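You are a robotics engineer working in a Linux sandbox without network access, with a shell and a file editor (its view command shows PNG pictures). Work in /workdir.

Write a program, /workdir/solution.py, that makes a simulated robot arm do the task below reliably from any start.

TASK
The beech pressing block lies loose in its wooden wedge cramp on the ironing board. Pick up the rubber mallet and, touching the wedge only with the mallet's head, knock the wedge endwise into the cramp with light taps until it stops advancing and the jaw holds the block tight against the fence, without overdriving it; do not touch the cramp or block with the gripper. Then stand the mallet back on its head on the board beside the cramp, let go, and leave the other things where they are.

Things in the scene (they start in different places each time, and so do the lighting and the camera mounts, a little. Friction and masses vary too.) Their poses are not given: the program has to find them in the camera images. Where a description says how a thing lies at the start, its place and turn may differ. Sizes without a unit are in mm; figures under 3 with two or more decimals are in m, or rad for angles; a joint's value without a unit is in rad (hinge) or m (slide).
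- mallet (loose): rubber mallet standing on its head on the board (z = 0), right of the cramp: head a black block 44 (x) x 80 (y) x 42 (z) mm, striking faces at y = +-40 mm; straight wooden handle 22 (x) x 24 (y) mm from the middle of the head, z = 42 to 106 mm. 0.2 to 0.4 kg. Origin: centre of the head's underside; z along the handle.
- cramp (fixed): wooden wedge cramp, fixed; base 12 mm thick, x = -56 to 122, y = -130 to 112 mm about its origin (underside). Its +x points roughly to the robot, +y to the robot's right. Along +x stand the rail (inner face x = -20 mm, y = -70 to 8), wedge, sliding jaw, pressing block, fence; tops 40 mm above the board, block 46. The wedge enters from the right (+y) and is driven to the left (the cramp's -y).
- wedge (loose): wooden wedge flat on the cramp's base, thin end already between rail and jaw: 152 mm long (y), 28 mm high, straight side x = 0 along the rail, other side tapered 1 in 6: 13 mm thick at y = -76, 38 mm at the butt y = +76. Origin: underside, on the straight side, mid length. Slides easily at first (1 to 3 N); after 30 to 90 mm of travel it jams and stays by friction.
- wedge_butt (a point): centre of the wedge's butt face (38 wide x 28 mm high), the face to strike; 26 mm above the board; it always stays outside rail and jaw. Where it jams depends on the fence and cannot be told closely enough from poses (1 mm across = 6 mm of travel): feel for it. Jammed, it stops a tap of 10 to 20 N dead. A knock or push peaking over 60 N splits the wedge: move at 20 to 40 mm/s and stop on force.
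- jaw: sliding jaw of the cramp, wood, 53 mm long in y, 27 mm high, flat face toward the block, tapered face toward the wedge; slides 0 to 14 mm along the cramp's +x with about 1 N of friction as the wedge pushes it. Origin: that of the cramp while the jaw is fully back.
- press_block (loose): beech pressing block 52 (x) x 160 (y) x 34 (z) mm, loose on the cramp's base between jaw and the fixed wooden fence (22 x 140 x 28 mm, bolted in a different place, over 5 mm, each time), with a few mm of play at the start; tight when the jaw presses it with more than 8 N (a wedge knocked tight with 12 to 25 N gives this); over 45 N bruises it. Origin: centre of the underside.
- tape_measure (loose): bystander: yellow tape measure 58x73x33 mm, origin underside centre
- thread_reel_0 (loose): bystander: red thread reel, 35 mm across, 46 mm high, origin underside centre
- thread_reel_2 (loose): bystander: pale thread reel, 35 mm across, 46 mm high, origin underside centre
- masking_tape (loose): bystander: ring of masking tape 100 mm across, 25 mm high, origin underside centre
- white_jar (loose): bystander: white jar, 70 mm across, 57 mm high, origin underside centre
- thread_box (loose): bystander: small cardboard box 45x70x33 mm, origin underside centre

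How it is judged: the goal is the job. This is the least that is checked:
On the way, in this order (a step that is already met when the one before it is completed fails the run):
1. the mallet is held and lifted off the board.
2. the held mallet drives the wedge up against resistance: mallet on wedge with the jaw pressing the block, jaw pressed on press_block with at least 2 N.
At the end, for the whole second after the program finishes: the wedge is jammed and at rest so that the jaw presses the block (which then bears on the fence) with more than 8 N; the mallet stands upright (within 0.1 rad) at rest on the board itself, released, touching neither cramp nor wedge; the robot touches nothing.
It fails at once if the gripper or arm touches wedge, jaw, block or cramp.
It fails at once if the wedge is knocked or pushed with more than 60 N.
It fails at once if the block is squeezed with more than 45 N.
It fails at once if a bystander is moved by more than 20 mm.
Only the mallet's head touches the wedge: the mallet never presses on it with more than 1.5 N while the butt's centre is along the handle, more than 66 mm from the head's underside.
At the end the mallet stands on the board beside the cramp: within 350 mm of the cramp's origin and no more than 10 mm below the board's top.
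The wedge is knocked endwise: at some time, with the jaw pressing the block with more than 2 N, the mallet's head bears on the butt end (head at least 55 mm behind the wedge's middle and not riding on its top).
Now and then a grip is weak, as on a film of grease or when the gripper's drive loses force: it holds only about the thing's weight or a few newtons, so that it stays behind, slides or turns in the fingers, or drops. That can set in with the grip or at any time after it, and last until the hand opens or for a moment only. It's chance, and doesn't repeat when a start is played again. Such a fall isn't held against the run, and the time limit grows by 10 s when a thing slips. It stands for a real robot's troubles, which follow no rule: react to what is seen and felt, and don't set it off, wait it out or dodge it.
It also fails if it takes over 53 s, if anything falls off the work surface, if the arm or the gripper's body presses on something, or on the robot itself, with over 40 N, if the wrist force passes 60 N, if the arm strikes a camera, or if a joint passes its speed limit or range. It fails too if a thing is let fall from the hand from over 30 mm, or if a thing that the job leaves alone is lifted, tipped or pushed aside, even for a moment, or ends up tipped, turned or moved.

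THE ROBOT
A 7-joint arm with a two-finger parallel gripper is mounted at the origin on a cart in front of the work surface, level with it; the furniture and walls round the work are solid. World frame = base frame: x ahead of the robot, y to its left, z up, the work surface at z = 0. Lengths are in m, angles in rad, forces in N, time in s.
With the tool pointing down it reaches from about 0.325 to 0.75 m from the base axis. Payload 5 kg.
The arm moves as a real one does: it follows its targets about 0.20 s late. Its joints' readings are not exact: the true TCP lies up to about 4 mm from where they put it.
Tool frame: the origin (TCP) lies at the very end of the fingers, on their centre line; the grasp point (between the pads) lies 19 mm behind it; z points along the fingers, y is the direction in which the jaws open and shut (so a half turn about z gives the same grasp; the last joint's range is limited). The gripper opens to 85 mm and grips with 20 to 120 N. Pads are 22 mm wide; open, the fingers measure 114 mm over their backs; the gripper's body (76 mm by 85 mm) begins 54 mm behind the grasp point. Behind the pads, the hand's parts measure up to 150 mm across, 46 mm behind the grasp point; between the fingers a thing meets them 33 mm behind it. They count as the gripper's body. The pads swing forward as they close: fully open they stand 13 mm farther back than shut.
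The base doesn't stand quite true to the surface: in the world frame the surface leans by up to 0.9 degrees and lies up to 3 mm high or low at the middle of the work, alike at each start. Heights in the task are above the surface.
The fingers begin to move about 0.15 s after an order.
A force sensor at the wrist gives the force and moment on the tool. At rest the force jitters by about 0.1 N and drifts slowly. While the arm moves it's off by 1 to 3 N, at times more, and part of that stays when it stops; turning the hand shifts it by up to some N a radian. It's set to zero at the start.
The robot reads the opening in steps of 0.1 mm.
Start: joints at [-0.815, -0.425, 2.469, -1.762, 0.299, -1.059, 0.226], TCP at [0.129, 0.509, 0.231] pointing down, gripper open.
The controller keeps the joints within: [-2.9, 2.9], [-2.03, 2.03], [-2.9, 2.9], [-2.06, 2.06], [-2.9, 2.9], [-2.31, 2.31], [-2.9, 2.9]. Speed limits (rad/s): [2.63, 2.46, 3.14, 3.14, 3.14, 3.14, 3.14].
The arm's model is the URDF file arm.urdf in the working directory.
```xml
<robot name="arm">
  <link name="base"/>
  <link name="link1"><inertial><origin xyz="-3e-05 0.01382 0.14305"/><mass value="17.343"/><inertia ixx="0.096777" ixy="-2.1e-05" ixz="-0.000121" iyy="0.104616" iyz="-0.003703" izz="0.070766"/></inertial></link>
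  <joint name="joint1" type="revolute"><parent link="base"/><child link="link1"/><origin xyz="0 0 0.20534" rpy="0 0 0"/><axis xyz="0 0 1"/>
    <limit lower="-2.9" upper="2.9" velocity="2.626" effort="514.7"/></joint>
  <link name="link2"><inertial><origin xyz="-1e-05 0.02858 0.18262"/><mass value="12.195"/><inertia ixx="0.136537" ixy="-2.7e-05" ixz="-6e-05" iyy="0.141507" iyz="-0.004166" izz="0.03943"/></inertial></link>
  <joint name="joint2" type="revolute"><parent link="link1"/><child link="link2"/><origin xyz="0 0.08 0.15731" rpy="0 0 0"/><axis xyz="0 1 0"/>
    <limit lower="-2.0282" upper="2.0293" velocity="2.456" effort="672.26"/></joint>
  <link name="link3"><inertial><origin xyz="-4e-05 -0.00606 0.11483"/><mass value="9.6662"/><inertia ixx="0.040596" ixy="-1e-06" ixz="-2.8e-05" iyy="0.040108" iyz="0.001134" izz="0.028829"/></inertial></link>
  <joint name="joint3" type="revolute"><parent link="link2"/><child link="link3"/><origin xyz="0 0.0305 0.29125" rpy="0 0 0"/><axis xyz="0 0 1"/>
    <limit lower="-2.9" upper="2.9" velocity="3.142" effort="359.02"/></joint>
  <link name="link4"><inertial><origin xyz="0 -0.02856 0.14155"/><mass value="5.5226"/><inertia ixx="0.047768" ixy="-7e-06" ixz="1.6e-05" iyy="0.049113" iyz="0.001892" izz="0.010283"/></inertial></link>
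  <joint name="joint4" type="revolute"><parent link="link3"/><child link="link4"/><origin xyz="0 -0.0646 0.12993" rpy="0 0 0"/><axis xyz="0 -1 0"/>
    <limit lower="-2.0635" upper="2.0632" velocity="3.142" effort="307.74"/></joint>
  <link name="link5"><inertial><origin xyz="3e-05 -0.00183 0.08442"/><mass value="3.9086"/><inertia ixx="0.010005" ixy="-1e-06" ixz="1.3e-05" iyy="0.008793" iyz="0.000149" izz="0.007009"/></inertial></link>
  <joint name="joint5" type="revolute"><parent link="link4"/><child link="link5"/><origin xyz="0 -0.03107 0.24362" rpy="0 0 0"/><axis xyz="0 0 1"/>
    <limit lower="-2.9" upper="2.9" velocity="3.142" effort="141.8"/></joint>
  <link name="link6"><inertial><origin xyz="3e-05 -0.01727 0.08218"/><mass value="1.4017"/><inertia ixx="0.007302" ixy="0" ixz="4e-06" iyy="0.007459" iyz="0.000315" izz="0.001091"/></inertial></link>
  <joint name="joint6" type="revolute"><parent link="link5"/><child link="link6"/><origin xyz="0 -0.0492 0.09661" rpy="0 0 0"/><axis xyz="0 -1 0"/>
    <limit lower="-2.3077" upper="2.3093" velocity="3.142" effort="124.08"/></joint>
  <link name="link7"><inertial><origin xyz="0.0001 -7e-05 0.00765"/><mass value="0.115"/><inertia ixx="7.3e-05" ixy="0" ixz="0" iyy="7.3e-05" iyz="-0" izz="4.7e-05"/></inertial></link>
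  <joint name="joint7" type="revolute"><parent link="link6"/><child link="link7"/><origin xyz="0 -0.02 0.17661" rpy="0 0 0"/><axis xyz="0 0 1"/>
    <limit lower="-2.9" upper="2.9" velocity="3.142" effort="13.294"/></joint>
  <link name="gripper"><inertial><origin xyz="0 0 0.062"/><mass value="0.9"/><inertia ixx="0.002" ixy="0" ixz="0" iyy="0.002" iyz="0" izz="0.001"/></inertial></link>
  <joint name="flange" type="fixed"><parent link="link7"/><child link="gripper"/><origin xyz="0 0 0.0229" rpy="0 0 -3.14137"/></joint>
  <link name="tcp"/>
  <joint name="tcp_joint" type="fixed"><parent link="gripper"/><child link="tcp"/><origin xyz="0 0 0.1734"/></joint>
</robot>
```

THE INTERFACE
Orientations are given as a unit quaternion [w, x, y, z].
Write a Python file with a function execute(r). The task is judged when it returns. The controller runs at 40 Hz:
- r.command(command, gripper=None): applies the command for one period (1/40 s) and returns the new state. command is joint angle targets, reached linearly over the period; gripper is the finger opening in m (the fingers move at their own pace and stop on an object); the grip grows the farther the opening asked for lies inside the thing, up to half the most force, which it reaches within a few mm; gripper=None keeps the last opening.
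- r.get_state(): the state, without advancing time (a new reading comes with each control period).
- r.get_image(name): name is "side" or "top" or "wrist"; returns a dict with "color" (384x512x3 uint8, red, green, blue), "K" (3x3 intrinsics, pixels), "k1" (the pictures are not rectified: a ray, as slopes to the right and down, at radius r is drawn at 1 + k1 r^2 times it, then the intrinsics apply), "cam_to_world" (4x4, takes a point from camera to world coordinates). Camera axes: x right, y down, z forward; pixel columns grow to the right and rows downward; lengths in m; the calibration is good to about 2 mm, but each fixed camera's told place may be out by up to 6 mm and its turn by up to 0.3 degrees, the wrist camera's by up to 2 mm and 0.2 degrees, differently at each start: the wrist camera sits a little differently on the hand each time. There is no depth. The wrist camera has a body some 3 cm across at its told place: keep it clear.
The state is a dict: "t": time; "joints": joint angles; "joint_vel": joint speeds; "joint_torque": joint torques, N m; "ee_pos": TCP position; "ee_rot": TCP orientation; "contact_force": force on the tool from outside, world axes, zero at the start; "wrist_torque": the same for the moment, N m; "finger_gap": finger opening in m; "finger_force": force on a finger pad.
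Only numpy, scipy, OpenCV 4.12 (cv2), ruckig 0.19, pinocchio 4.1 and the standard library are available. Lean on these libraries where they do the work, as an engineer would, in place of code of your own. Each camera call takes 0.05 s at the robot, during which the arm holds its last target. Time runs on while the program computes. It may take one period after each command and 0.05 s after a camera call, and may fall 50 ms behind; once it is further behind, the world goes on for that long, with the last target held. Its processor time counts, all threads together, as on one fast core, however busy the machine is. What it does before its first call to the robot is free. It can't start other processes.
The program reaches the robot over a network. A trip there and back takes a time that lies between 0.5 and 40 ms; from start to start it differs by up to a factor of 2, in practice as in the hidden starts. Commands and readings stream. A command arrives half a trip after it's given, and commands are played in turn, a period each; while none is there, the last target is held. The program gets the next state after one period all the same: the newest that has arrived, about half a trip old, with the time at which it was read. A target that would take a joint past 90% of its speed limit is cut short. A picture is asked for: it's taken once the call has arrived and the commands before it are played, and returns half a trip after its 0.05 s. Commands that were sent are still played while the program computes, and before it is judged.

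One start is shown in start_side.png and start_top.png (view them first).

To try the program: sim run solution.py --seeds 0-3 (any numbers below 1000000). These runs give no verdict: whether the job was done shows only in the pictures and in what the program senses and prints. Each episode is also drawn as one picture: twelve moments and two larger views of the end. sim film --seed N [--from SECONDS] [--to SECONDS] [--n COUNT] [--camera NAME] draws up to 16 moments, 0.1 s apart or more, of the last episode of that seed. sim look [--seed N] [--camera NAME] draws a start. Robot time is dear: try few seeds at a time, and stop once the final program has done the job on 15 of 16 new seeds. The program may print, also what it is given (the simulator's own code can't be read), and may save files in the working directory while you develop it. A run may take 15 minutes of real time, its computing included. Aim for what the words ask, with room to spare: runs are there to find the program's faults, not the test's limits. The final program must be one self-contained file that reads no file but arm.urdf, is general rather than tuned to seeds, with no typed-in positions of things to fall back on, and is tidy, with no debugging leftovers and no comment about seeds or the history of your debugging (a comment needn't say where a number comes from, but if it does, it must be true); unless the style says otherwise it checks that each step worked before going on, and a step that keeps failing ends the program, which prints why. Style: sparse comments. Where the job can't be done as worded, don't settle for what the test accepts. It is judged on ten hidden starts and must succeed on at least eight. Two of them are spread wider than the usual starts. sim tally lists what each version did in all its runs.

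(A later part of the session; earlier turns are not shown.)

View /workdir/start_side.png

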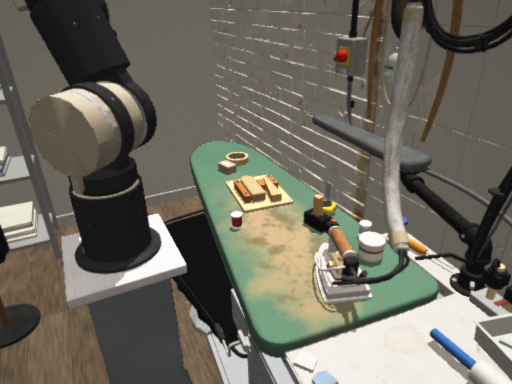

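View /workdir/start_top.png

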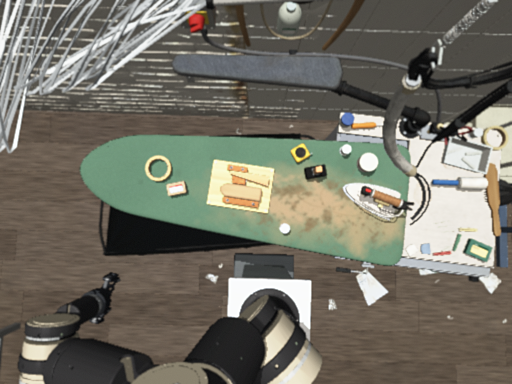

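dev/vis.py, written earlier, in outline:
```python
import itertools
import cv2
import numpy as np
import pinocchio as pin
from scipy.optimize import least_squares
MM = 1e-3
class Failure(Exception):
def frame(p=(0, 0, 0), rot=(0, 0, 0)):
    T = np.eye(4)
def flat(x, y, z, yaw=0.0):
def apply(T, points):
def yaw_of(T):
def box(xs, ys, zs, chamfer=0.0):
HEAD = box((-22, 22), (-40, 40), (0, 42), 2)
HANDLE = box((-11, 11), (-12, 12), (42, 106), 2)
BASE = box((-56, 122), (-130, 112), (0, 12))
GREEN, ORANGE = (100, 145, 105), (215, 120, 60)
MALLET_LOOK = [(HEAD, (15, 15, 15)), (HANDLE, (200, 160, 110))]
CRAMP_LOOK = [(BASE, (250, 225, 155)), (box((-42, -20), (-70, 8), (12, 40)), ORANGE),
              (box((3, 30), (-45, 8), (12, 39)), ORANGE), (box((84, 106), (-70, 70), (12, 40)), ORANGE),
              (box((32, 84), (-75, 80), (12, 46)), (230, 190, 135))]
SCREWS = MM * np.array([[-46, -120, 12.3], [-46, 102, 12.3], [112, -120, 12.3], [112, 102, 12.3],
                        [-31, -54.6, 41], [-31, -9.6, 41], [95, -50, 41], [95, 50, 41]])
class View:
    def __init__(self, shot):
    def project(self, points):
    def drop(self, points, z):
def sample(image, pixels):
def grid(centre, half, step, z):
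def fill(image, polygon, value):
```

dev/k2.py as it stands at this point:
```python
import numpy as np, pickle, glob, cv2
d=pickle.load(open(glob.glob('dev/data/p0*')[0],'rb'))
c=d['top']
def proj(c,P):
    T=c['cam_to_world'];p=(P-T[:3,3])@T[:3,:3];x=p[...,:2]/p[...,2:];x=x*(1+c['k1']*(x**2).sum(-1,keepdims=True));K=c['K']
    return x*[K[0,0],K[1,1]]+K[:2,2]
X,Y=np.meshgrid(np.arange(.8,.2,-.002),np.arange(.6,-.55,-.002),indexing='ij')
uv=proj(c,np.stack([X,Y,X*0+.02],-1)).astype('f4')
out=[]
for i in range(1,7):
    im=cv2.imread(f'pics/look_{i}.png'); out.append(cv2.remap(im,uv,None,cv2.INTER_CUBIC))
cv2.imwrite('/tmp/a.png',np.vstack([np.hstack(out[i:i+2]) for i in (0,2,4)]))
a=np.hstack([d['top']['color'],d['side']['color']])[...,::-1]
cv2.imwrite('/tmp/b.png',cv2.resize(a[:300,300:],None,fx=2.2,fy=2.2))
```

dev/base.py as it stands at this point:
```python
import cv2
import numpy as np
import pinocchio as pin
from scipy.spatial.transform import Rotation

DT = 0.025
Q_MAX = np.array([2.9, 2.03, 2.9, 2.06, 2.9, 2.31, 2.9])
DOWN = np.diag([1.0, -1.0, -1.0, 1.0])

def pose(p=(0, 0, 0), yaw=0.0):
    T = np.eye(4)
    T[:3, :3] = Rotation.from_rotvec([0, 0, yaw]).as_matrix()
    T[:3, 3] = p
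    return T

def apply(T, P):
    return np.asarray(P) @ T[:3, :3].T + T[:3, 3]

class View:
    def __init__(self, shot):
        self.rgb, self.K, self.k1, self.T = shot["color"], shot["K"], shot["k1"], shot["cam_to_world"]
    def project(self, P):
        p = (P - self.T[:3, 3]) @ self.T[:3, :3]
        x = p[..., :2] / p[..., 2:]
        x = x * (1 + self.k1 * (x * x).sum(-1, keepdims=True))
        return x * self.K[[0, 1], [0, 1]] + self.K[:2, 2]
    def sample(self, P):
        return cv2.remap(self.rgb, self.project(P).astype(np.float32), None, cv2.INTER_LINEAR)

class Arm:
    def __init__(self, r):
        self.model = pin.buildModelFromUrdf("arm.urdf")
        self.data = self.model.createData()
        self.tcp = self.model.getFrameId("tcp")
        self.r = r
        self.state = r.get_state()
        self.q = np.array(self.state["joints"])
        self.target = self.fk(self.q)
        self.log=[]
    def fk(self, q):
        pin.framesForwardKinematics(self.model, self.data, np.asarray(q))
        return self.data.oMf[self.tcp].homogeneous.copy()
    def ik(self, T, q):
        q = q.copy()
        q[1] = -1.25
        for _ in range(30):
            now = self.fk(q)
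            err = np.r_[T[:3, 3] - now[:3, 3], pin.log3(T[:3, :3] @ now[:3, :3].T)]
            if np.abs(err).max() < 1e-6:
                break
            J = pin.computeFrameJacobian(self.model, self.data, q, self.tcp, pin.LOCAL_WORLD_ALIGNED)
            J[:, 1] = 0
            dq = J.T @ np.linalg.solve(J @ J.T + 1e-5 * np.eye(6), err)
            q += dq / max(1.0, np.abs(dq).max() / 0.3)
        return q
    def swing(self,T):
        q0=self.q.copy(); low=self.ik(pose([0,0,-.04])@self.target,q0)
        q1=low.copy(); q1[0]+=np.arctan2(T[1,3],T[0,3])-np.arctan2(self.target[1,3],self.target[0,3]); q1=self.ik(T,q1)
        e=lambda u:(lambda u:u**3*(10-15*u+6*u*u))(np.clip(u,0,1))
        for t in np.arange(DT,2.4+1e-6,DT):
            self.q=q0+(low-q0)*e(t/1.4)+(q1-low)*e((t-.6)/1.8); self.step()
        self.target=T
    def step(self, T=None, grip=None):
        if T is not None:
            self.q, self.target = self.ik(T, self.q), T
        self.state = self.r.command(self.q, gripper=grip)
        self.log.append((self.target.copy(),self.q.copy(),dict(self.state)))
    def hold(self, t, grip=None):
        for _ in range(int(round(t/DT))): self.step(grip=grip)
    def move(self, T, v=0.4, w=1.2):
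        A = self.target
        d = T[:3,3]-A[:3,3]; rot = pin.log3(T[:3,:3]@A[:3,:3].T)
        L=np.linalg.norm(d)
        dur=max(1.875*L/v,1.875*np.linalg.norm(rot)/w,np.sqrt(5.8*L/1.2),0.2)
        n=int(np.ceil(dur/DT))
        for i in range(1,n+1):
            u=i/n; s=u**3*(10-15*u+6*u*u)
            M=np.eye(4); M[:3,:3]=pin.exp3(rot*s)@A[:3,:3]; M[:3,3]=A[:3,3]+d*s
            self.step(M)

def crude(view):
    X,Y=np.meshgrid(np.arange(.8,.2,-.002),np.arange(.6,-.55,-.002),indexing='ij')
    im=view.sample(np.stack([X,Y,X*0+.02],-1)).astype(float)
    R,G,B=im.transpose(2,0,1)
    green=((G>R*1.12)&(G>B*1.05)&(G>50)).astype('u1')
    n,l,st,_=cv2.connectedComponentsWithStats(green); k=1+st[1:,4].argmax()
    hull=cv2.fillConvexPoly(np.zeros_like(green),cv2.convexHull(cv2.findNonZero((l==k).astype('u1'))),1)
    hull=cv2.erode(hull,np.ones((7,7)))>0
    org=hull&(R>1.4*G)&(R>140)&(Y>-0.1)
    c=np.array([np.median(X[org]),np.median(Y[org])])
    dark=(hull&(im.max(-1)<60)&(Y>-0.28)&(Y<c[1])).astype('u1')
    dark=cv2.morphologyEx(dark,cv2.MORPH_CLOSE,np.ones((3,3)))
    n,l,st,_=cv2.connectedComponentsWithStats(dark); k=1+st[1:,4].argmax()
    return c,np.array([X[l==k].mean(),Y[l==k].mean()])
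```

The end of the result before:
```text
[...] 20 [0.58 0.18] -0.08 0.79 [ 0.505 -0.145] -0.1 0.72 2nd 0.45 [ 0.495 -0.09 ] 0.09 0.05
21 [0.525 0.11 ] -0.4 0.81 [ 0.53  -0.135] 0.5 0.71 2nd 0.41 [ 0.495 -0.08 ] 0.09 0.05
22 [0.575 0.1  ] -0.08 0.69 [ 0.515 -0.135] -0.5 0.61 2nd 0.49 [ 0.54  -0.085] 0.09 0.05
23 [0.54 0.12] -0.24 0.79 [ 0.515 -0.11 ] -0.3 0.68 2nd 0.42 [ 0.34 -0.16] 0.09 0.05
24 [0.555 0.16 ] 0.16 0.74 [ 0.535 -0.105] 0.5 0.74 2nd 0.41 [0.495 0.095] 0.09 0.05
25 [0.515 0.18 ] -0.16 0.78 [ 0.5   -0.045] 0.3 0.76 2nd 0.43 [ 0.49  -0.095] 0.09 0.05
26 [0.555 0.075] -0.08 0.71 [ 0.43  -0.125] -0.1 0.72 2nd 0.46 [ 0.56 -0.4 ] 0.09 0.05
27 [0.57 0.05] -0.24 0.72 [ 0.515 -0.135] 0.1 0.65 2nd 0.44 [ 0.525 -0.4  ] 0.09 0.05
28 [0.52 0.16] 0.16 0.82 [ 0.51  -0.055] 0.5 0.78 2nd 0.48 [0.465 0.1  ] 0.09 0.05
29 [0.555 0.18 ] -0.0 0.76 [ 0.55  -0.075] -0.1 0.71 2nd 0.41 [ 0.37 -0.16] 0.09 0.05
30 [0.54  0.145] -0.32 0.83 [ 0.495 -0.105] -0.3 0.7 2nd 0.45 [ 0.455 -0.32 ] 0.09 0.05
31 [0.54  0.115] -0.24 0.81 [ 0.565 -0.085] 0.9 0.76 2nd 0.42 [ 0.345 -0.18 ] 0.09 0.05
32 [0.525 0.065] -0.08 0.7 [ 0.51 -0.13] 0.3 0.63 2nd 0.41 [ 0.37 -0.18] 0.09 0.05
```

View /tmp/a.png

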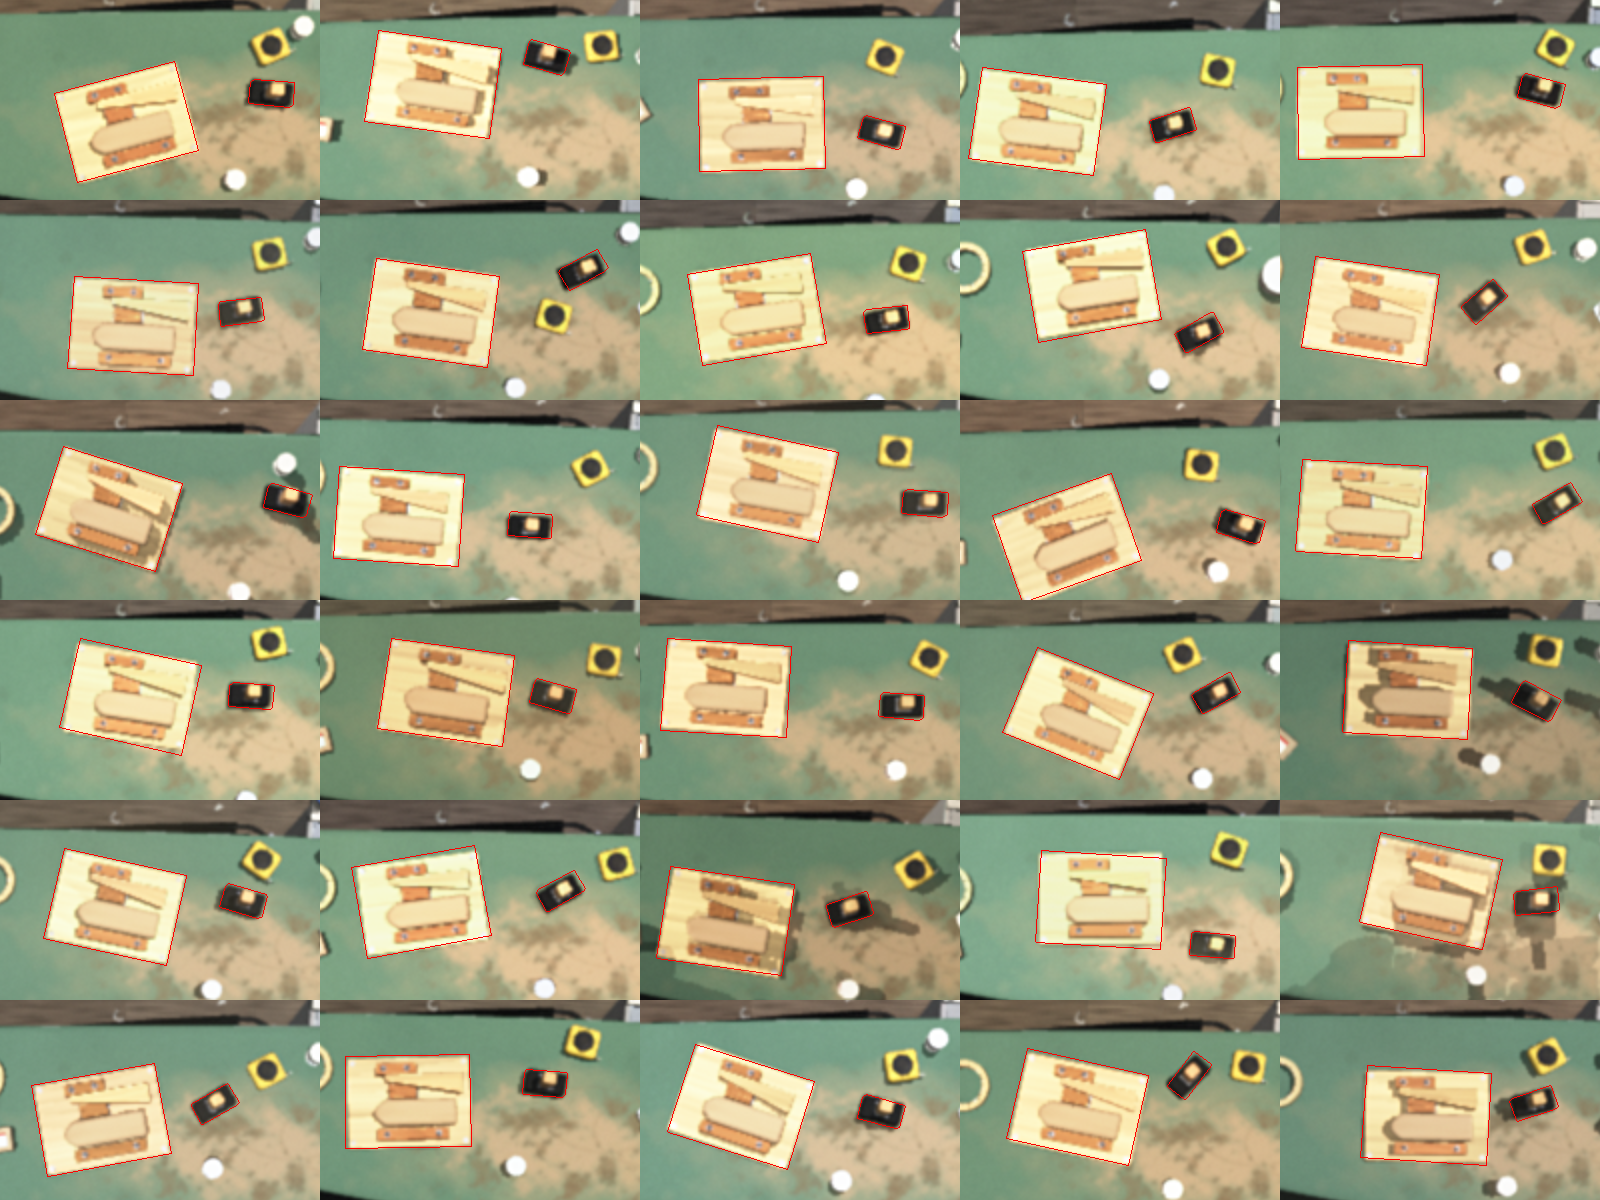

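```bash
cd /workdir; cat >> dev/vis.py <<'E'


def nudge(T, x):
    """T shifted by x[:3] and turned by x[3:] about its own axes."""
    return T @ frame(x[:3], x[3:6])


def fit_cramp(view, guess):
    _, _, stats, spots = cv2.connectedComponentsWithStats(
        (view.blueness > np.percentile(view.blueness, 90) - 0.35).astype(np.uint8))
    w, h, area = stats[:, 2:].T
    spots = spots[(area > 30) & (area < 450) & (area > 0.6 * w * h) & (np.maximum(w, h) < 1.5 * np.minimum(w, h))]
    if len(spots) < 5:
        return None
    expected = view.project(apply(guess, SCREWS))
    offsets = spots[None] - expected[:, None]
    shifts = [s for s in offsets.reshape(-1, 2) if np.linalg.norm(s) < 40] or [np.zeros(2)]
    gaps = min((np.linalg.norm(offsets - s, axis=2) for s in shifts), key=lambda g: np.minimum(g.min(1), 20).sum())
    seen = gaps.min(1) < 20
    found = spots[gaps.argmin(1)]

    def errors(x):
        screws = SCREWS.copy()
        screws[6:, 0] += x[6]
        return (view.project(apply(nudge(guess, x), screws)) - found)[seen]

    while seen.sum() >= 5:
        fit = least_squares(lambda x: np.r_[errors(x).ravel() / 0.4, x[[2, 3, 4, 6]] / (0.005, 0.01, 0.01, 0.003)],
                            np.zeros(7), method="lm")
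        misses = np.linalg.norm(errors(fit.x), axis=1)
        if misses.max() < 1.5:
            return nudge(guess, fit.x)
        seen[np.flatnonzero(seen)[misses.argmax()]] = False
    return None


def find_butt(view, cramp):
    """The butt's y in the cramp's frame and the contrast of the wedge's outline there."""
    ys = np.arange(0.005, 0.130, 0.0005)
    across = np.linspace(-17, 14, 12)
    along = np.linspace(-55, -3, 12)
    butt = np.c_[across, np.zeros(12), np.full(12, 40)]
    taper = np.c_[18 + along / 6, along, np.full(12, 40)]
    contrast = []
    for edge, normal in ((butt, (0, 1, 0)), (taper, (1, -1 / 6, 0))):
        points = MM * edge + ys[:, None, None] * (0, 1, 0)
        outside, inside = (sample(view.blueness, view.project(apply(cramp, points + s * MM * np.array(normal))))
                           for s in (1.5, -1.5))
        contrast.append(np.clip(outside - inside, -0.1, 0.25).mean(1))
    score = contrast[0] + 0.5 * contrast[1]
    return ys[score.argmax()], contrast[0][score.argmax()], ys, contrast


def silhouette(view, T, solid):
    pixels = view.project(apply(T, solid)).astype(np.float32)
    ring = cv2.convexHull(pixels, returnPoints=False).ravel()
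    points, normals = [], []
    for a, b in zip(ring, np.roll(ring, -1)):
        along = pixels[b] - pixels[a]
        length = np.linalg.norm(along)
        if length > 10:
            normal = np.array([along[1], -along[0]]) / length
            normal *= np.sign(normal @ (pixels[a] - pixels.mean(0)))
            for s in np.arange(3, length - 2, 4) / length:
                points.append(solid[a] + s * (solid[b] - solid[a]))
                normals.append(normal)
    return np.array(points), np.array(normals), pixels[ring]


def fit_mallet(view, guess, slack, hidden=None):
    """Fits the mallet's outline; slack is the guess's spread (3 shifts, 3 turns). Returns pose and support."""
    x = np.zeros(6)
    for reach in (14, 8, 4, 2.5):
        T = nudge(guess, x)
        head, handle = silhouette(view, T, HEAD), silhouette(view, T, HANDLE)
        steps = np.arange(-reach, reach + 0.1, 0.5)
        found = []
        for (points, normals, _), image, least in ((head, view.light, 0.15), (handle, view.blueness, 0.1)):
            pixels = view.project(apply(T, points))
            keep = np.all((pixels > 4) & (pixels < np.array(image.shape[::-1]) - 5), axis=1)
            if image is view.light:
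                keep &= [cv2.pointPolygonTest(handle[2], tuple(p), True) < -4 for p in pixels]
            if hidden is not None:
                keep &= sample(hidden, pixels[None])[0] == 0
            line = pixels[:, None] + steps[:, None] * normals[:, None]
            inside = sample(image, line - 1.25 * normals[:, None])
            rise = sample(image, line + 1.25 * normals[:, None]) - inside
            best = (rise * (1 - 0.4 * (steps / reach) ** 2)).argmax(1)
            rows = np.arange(len(best))
            found.append((points[keep], normals[keep], line[rows, best][keep], rise[rows, best][keep] > least))
        points, normals, edges, good = (np.concatenate(part) for part in zip(*found))

        def errors(x):
            return ((view.project(apply(nudge(guess, x), points)) - edges) * normals).sum(1)

        for _ in range(3):
            weight = good * 0.5 / np.hypot(1, errors(x) / (0.25 * reach))
            x = least_squares(lambda x: np.r_[weight * errors(x), x / slack], x, method="lm", max_nfev=3).x
    fit_mallet.dbg = edges, good, errors(x)
    return nudge(guess, x), np.mean(good & (np.abs(errors(x)) < 1.5)) if len(good) > 20 else 0.0
E
cat > dev/t.py <<'E'
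import sys,time;sys.path.insert(0,'dev')
from vis import *
import pickle,glob
cv2.setNumThreads(1)
np.set_printoptions(precision=4,suppress=True)
out=[]
for f in sorted(glob.glob('dev/data/p1*')):
    d=pickle.load(open(f,'rb'));v=View(d['top'])
    cells=grid((.52,.05),(.24,.45),.005,.02)
    s,y=match(v,CRAMP_LOOK,cells,np.pi+np.arange(-.8,.81,.08));k=np.unravel_index(s.argmax(),s.shape);C=flat(*cells[k][:2],0,y[k])
    s,y=match(v,MALLET_LOOK,cells,np.arange(-1.5,1.6,.2),np.linalg.norm(cells-[.5,-.1,0],axis=-1)<.15);k=np.unravel_index(s.argmax(),s.shape);M=flat(*cells[k][:2],0,y[k])
    print('top',C[:3,3],yaw_of(C),M[:3,3],yaw_of(M))
    row=[]
    for w in d['w'][:2]:
        t0=time.process_time();v=View(w[0]);c=fit_cramp(v,C)
        if c is None: print(None);continue
        b=find_butt(v,c);print(c[:3,3],c[:2,2],yaw_of(c),b[:2],b[2][b[3][0].argmax()],b[2][b[3][1].argmax()],b[3][1].max(),time.process_time()-t0)
    for w in d['w'][2:]:
        t0=time.process_time();v=View(w[0]);cells=grid(M[:2,3],(.06,.06),.003,.02)
        s,y=match(v,MALLET_LOOK,cells,yaw_of(M)+np.arange(-.4,.41,.1));k=np.unravel_index(s.argmax(),s.shape);G=flat(*cells[k][:2],-.001,y[k]);t1=time.process_time()
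        for slack in ([.01,.01,.001,.005,.005,.2],[.01,.01,.01,.2,.2,.2]):
            m,sup=fit_mallet(v,G,np.array(slack));print('  ',round(s[k],2),G[:2,3],m[:3,3],m[:2,2],round(yaw_of(m),3),round(sup,2),round(t1-t0,3),round(time.process_time()-t1,3))
        im=cv2.resize(w[0]['color'][...,::-1],None,fx=4,fy=4,interpolation=cv2.INTER_CUBIC)
        for S in (HEAD,HANDLE): cv2.polylines(im,[cv2.convexHull((v.project(apply(m,S))*4+1.5).astype('i4'))],1,(0,0,255))
        for e,g,_ in zip(*fit_mallet.dbg): cv2.circle(im,tuple((e*4+1.5).astype(int)),2,(0,255,0) if g else (255,0,0),-1)
        row.append(im[480:1120,660:1320])
    out.append(np.vstack(row))
cv2.imwrite('/tmp/a.png',np.hstack(out))
E
python3 dev/t.py
```

View /tmp/a.png

```text
top [0.54 0.11 0.  ] 2.981592653589793 [ 0.585 -0.165  0.   ] 0.49999999999999956
[ 0.5371  0.1135 -0.0017] [0.0007 0.0017] 2.9842614463972432 (np.float64(0.08999999999999993), np.float32(0.23080452)) 0.08999999999999993 0.08549999999999994 0.23414193 0.006726918000000026
[ 0.5378  0.1133 -0.001 ] [-0.0016  0.    ] 2.983759129496831 (np.float64(0.08949999999999993), np.float32(0.23694892)) 0.10499999999999993 0.08749999999999994 0.1774342 0.006242967000000155
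   0.62 [ 0.579 -0.162] [ 0.5785 -0.1621 -0.0017] [0.002  0.0002] 0.37 0.89 0.013 0.016
   0.62 [ 0.579 -0.162] [ 0.5767 -0.1623 -0.0083] [-0.006   0.0029] 0.359 1.0 0.013 0.032
   0.63 [ 0.582 -0.162] [ 0.5786 -0.1625 -0.0024] [0.0034 0.0007] 0.367 0.91 0.013 0.017
   0.63 [ 0.582 -0.162] [ 0.5775 -0.1626 -0.0071] [-0.0006  0.0033] 0.361 1.0 0.013 0.034
top [0.595 0.08  0.   ] 3.0615926535897926 [ 0.53  -0.155  0.   ] -0.5000000000000002
[ 0.5922  0.0903 -0.001 ] [ 0.0015 -0.0007] 3.0717087776775998 (np.float64(0.08199999999999993), np.float32(0.16723327)) 0.09949999999999992 0.07949999999999995 0.18013434 0.005578757000000101
[ 0.5929  0.0901 -0.0004] [ 0.0002 -0.0034] 3.0707197702350952 (np.float64(0.08249999999999993), np.float32(0.17850636)) 0.10599999999999991 0.07849999999999994 0.15687226 0.005045135999999895
   0.72 [ 0.533 -0.14 ] [ 0.5319 -0.1436 -0.0014] [ 0.0015 -0.0021] -0.612 0.88 0.014 0.017
   0.72 [ 0.533 -0.14 ] [ 0.5298 -0.1427 -0.0088] [-0.0063 -0.0187] -0.591 1.0 0.014 0.033
   0.71 [ 0.533 -0.14 ] [ 0.5318 -0.1439 -0.0019] [ 0.0027 -0.0042] -0.597 0.92 0.014 0.017
   0.71 [ 0.533 -0.14 ] [ 0.5307 -0.1432 -0.0071] [-0.0088 -0.0171] -0.591 1.0 0.014 0.034
top [0.57 0.14 0.  ] 2.821592653589793 [ 0.56  -0.185  0.   ] -0.10000000000000031
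[ 0.573   0.1391 -0.0027] [0.0004 0.003 ] 2.832428002357048 (np.float64(0.09949999999999992), np.float32(0.25)) 0.09799999999999992 0.07599999999999994 0.13970293 0.005394035999999991
[ 0.5736  0.1391 -0.0023] [-0.0018  0.0028] 2.832302615202307 (np.float64(0.10299999999999992), np.float32(0.25)) 0.10299999999999992 0.07799999999999994 0.11551243 0.004338404999999934
   0.78 [ 0.563 -0.179] [ 0.5628 -0.1791 -0.0016] [ 0.002  -0.0007] -0.234 0.9 0.013 0.016
   0.78 [ 0.563 -0.179] [ 0.5612 -0.179  -0.0077] [ 0.0024 -0.0037] -0.227 0.99 0.013 0.031
   0.77 [ 0.563 -0.179] [ 0.5626 -0.1792 -0.0022] [ 0.0035 -0.0014] -0.23 0.85 0.014 0.017
   0.77 [ 0.563 -0.179] [ 0.5617 -0.1792 -0.0067] [ 0.0013 -0.0021] -0.224 1.0 0.014 0.033
```

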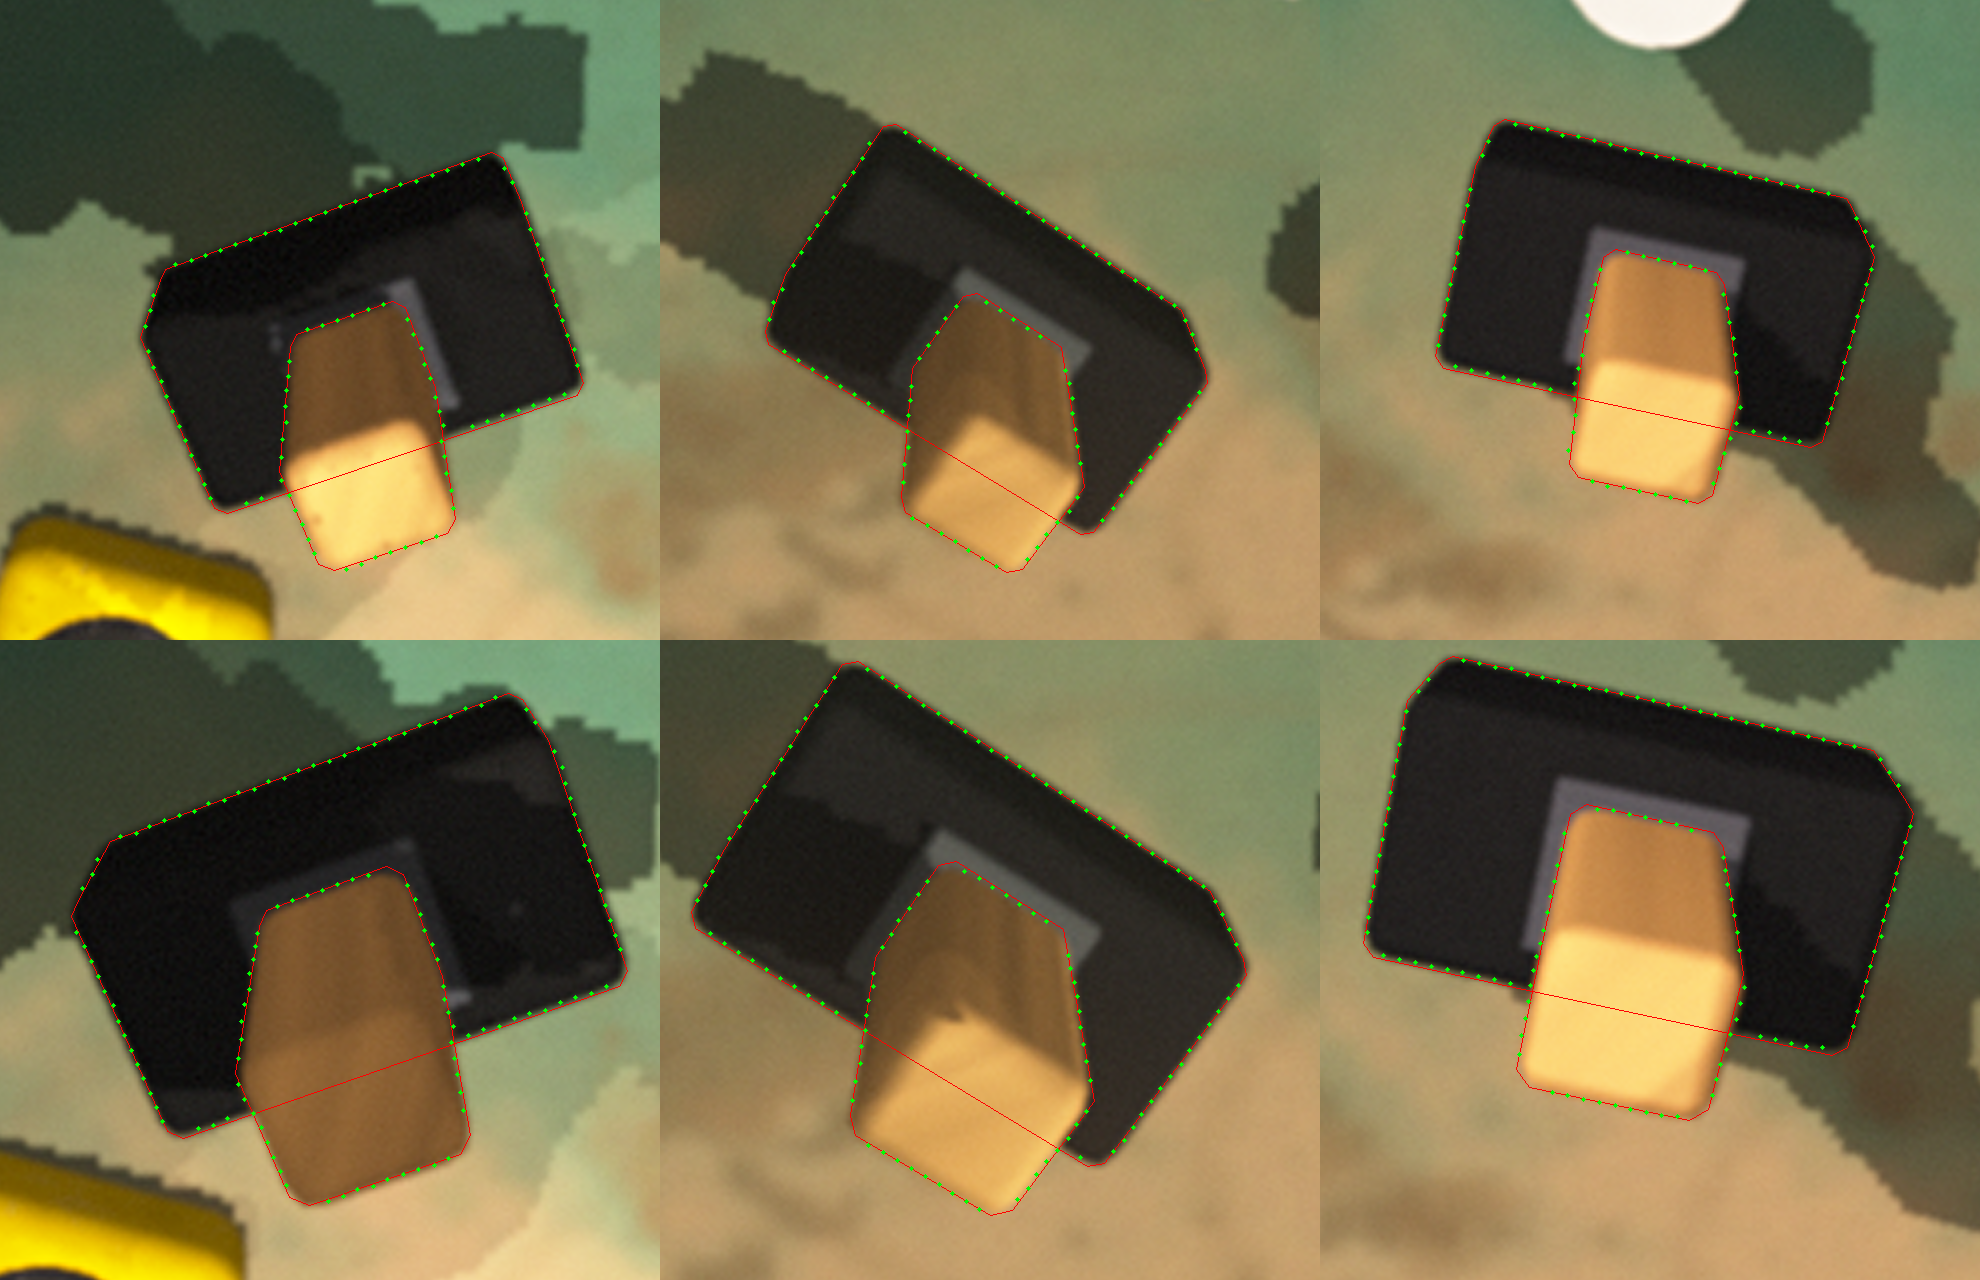

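```bash
cd /workdir; python3 - <<'E'
s=open('dev/vis.py').read()
a=s.index('def find_butt');b=s.index('def silhouette')
s=s[:a]+'''def find_butt(view, cramp):
    """The butt's y in the cramp's frame, and how well the wedge's outline shows there (0 to 1)."""
    ys = np.arange(0.010, 0.125, 0.0005)
    edges = (((-17, 0), (15, 0), (0, 1)), ((-18, -152), (-9, -152), (0, -1)), ((17.5, -3), (-6.5, -147), (1, -1 / 6)))
    score = 0;dbg=[]
    for start, end, normal in edges:
        points = MM * np.linspace((*start, 40), (*end, 40), 24) + ys[:, None, None] * (0, 1, 0)
        outside, inside = (view.project(apply(cramp, points + s * MM * np.array([*normal, 0]))) for s in (1.2, -1.2))
        step = [np.abs(sample(image, outside) - sample(image, inside)) for image in (view.blueness, view.light)]
        dbg.append(np.tanh(step[0] / 0.15 + step[1] / 0.6).mean(1))
        score += dbg[-1] / len(edges)
    find_butt.dbg=dbg+[score]
    return ys[score.argmax()], score.max()


'''+s[b:]
open('dev/vis.py','w').write(s)
E
cat > dev/t2.py <<'E'
import sys,time;sys.path.insert(0,'dev')
from vis import *
import pickle,glob
out=[]
for f in sorted(glob.glob('dev/data/p1*')):
    d=pickle.load(open(f,'rb'));v=View(d['top'])
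    cells=grid((.52,.05),(.24,.45),.005,.02)
    s,y=match(v,CRAMP_LOOK,cells,np.pi+np.arange(-.8,.81,.08));k=np.unravel_index(s.argmax(),s.shape);C=flat(*cells[k][:2],0,y[k])
    row=[]
    for w in d['w'][:2]:
        v=View(w[0]);c=fit_cramp(v,C);print(find_butt(v,c))
        im=np.full((250,700,3),255,'u1')
        for cur,col in zip(find_butt.dbg,[(0,0,255),(0,160,0),(255,0,0),(0,0,0)]): cv2.polylines(im,[np.c_[np.arange(len(cur))*3,245-240*cur].astype('i4')],0,col)
        row.append(im)
    out.append(np.hstack(row))
cv2.imwrite('/tmp/a.png',np.vstack(out))
d=pickle.load(open(glob.glob('dev/data/p0*')[0],'rb'))
out=[]
for i in [1,2,9,10,11,13,19,20,22,25,26,27]:
    t=dict(d['top']);t['color']=cv2.imread(f'pics/look_{i}.png')[...,::-1].copy();v=View(t)
    cells=grid((.52,-.05),(.24,.35),.003,.02)[::-1,::-1]
    im=sample(v.rgb,v.project(cells));L=np.log(cv2.GaussianBlur(im,(0,0),.7)+6);u=L[...,2]-L[...,1];w=L[...,0]-L[...,1]
    out.append(np.hstack([im[...,::-1],cv2.applyColorMap(np.clip(128+(u+.25)*400,0,255).astype('u1'),cv2.COLORMAP_JET)]))
cv2.imwrite('/tmp/b.png',np.vstack([np.hstack(out[i:i+3]) for i in range(0,12,3)]))
E
python3 dev/t2.py
```

View /tmp/a.png

View /tmp/b.png

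```text
(np.float64(0.09000000000000007), np.float32(0.8941852))
(np.float64(0.09050000000000007), np.float32(0.93338645))
(np.float64(0.08250000000000006), np.float32(0.88239586))
(np.float64(0.08300000000000006), np.float32(0.888659))
(np.float64(0.08650000000000006), np.float32(0.86603105))
(np.float64(0.08650000000000006), np.float32(0.8299339))
[ WARN:0@0.814] global loadsave.cpp:1063 imwrite_ Unsupported depth image for selected encoder is fallbacked to CV_8U.
```

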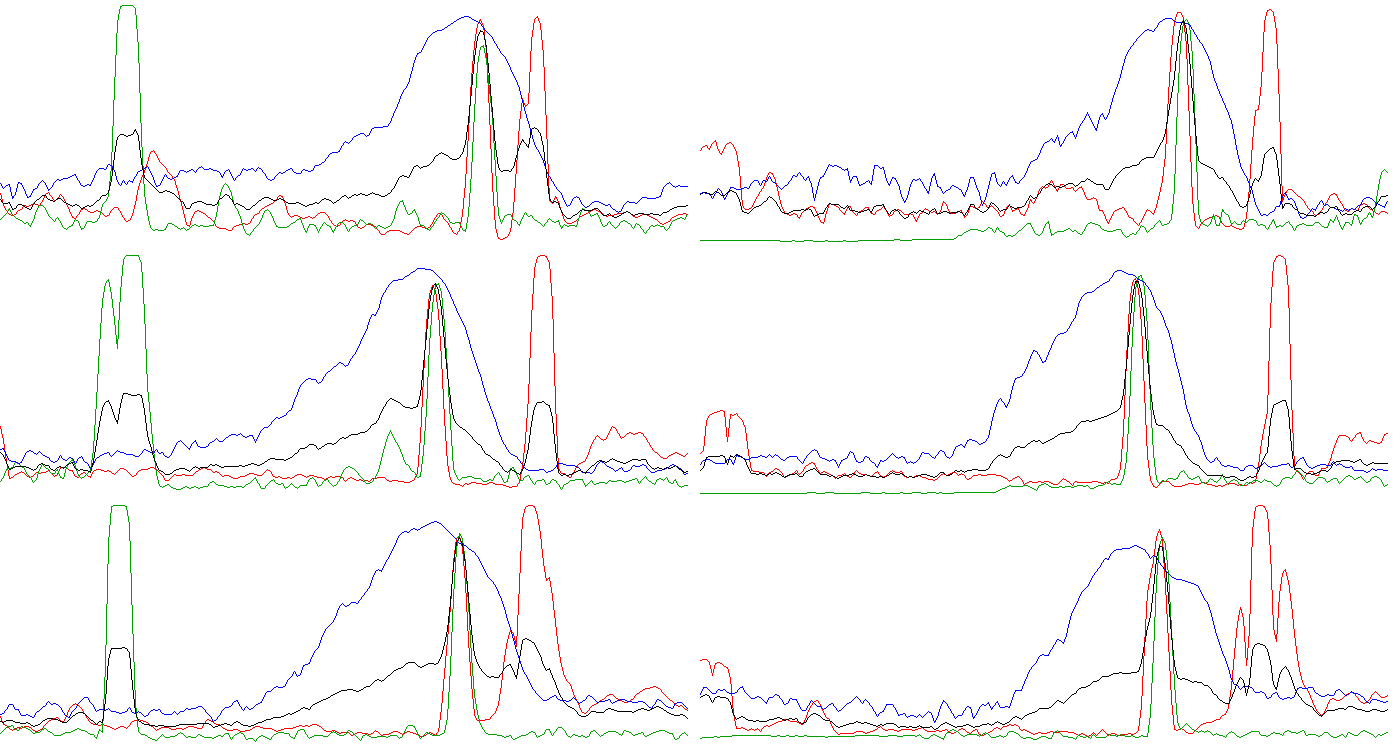

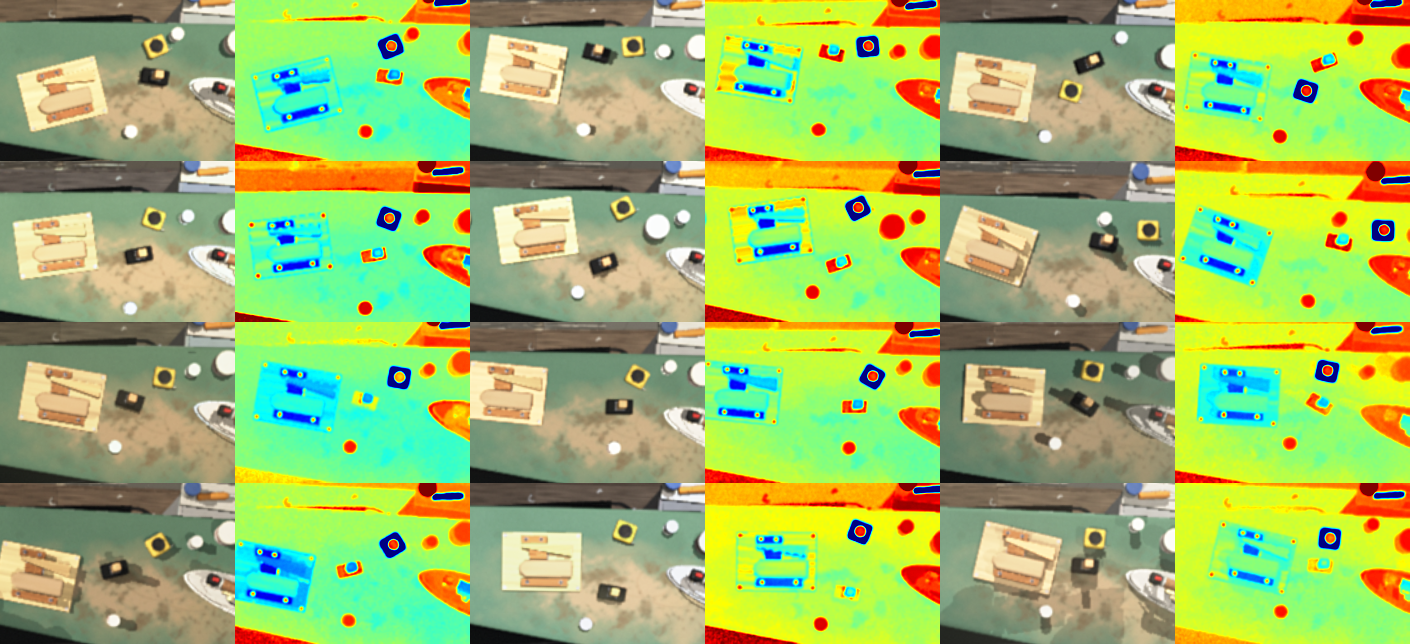

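```bash
cd /workdir; cat > dev/rec.py <<'E'


class _Rec:
    def __init__(s, r): s.r=r; s.log=[]; s.img=[]
    def command(s,q,gripper=None):
        st=s.r.command(q,gripper=gripper); s.log.append((np.array(q),gripper,dict(st))); return st
    def get_state(s): return s.r.get_state()
    def get_image(s,n):
        im=s.r.get_image(n); s.img.append((n,im,dict(s.r.get_state()))); return im
_execute=execute
def execute(r):
    import pickle,time,traceback
    np.set_printoptions(precision=4,suppress=True,linewidth=200)
    R=_Rec(r)
    try: _execute(R)
    finally:
        name=f'/workdir/dev/data/{TAG}_{time.time():.3f}.pkl'
        pickle.dump({'log':R.log,'img':R.img},open(name,'wb')); print(name)
E
cat > dev/p2_tail.py <<'E'

TAG='p2'
def execute(r):
    a=Arm(r); v=View(r.get_image('top'))
    cells=grid((.52,.05),(.24,.45),.005,.02)
    s,y=match(v,CRAMP_LOOK,cells,np.pi+np.arange(-.8,.81,.08));k=np.unravel_index(s.argmax(),s.shape);C=flat(*cells[k][:2],0,y[k])
    s,y=match(v,MALLET_LOOK,cells,np.pi+np.arange(-1.5,1.6,.2),np.linalg.norm(cells-[.5,-.1,0],axis=-1)<.15);k=np.unravel_index(s.argmax(),s.shape);M=flat(*cells[k][:2],0,y[k])
    D=frame(rot=(0,np.pi,0))
    a.swing(C@flat(.02,-.005,.19)@D);a.hold(.4)
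    v=View(r.get_image('wrist'));C=fit_cramp(v,C);b,sc=find_butt(v,C);print(C[:3,3],b,sc)
    a.move(M@flat(0,0,.15)@D);a.hold(.4)
    v=View(r.get_image('wrist'));cells=grid(M[:2,3],(.04,.04),.003,.02)
    s,y=match(v,MALLET_LOOK,cells,yaw_of(M)+np.arange(-.4,.41,.1));k=np.unravel_index(s.argmax(),s.shape);M=flat(*cells[k][:2],C[2,3],y[k])
    M,sup=fit_mallet(v,M,np.array([.01,.01,.0003,.002,.002,.2]));print(M[:3,3],sup)
    G=flat(0,0,.062)@D
    a.step(grip=.06);a.move(M@G,v=.15);a.hold(.3);a.hold(1.,grip=.01);r.get_image('wrist')
    a.move(flat(0,0,.05)@M@G);a.hold(.5);r.get_image('wrist')
    S=lambda y,z=.02:C@flat(-.004,y+.04,z)@G
    a.move(S(b+.008,.05),v=.2);a.hold(.4);r.get_image('wrist');a.move(S(b+.008));a.hold(.5);r.get_image('wrist')
    y=b+.008;goal=b;hard=False;ax=C[:3,1];n=0
    while goal>.012 and a.state['t']<42:
        goal-=.001 if hard else .004
        f0=a.state['contact_force']@ax;peak=0;i0=len(a.log)
        while y>goal+1e-6: y=max(goal,y-.03*DT);a.step(S(y));peak=max(peak,a.state['contact_force']@ax-f0)
        for i in range(10 if hard else 4): a.step();peak=max(peak,a.state['contact_force']@ax-f0)
        while y<goal+.003+peak*.0003: y+=.04*DT;a.step(S(y));peak=max(peak,a.state['contact_force']@ax-f0)
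        for i in range(10): a.step();peak=max(peak,a.state['contact_force']@ax-f0)
        n+=1
        if n%3==0 or hard: r.get_image('wrist')
        print(round(a.state['t'],2),round(goal*1e3,1),round(f0,1),round(peak,1),a.state['finger_gap'],a.state['finger_force'])
        hard|=peak>6
        if peak>19: break
    a.move(S(.135));a.hold(.3);r.get_image('wrist');a.move(S(.135,0.0),v=.02);a.hold(.4);a.hold(.8,grip=.085);a.move(S(.135,.09));a.hold(.4);r.get_image('wrist')
E
python3 - <<'E'
b=open('dev/base.py').read()
arm=b[b.index('class Arm'):b.index('def crude')].replace('pose([0,0,-.04])','flat(0,0,-.04)')
open('dev/p2.py','w').write(open('dev/vis.py').read()+'\nDT=.025\n'+arm+open('dev/p2_tail.py').read()+open('dev/rec.py').read())
E
sim run dev/p2.py --seeds 1
```

```text
seed 1: ran (28.57 s, 0.16 s of it while the program computed)
  peaks (forces smoothed over 0.04 s; joint_speed as a share of its limit): {'wrist_N': 58.82, 'joint_speed': 0.45}
  printed:
    [ 0.5149  0.1091 -0.0018] 0.09600000000000007 0.8809287
    [ 0.532  -0.1666 -0.0018] 0.8
    12.14 92.0 -0.1 1.5 0.023322 62.74625301361084
    12.87 88.0 -0.3 0.7 0.023322 62.73508071899414
    13.59 84.0 0.1 0.3 0.023322 62.72599697113037
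    14.4 80.0 0.3 0.6 0.023322 62.72767424583435
    15.12 76.0 -0.1 1.1 0.023322 62.7225923538208
    15.85 72.0 0.2 1.3 0.023322 62.71886229515076
    16.65 68.0 -0.0 1.3 0.023322 62.72342920303345
    17.38 64.0 -0.0 1.5 0.023322 62.72424101829529
    18.1 60.0 0.3 0.7 0.023322 62.72879719734192
    18.9 56.0 0.0 2.1 0.023322 62.726590633392334
    19.62 52.0 0.3 1.4 0.023322 62.729737758636475
    20.35 48.0 0.0 1.5 0.023322 62.72949814796448
    21.16 44.0 0.1 1.7 0.023322 62.72926211357117
    22.01 40.0 -0.0 19.2 0.023322 62.917306423187256
    /workdir/dev/data/p2_1799218481.106.pkl
seed 1 drawn, picture: /workdir/pics/film_8_1.png
1 run
```

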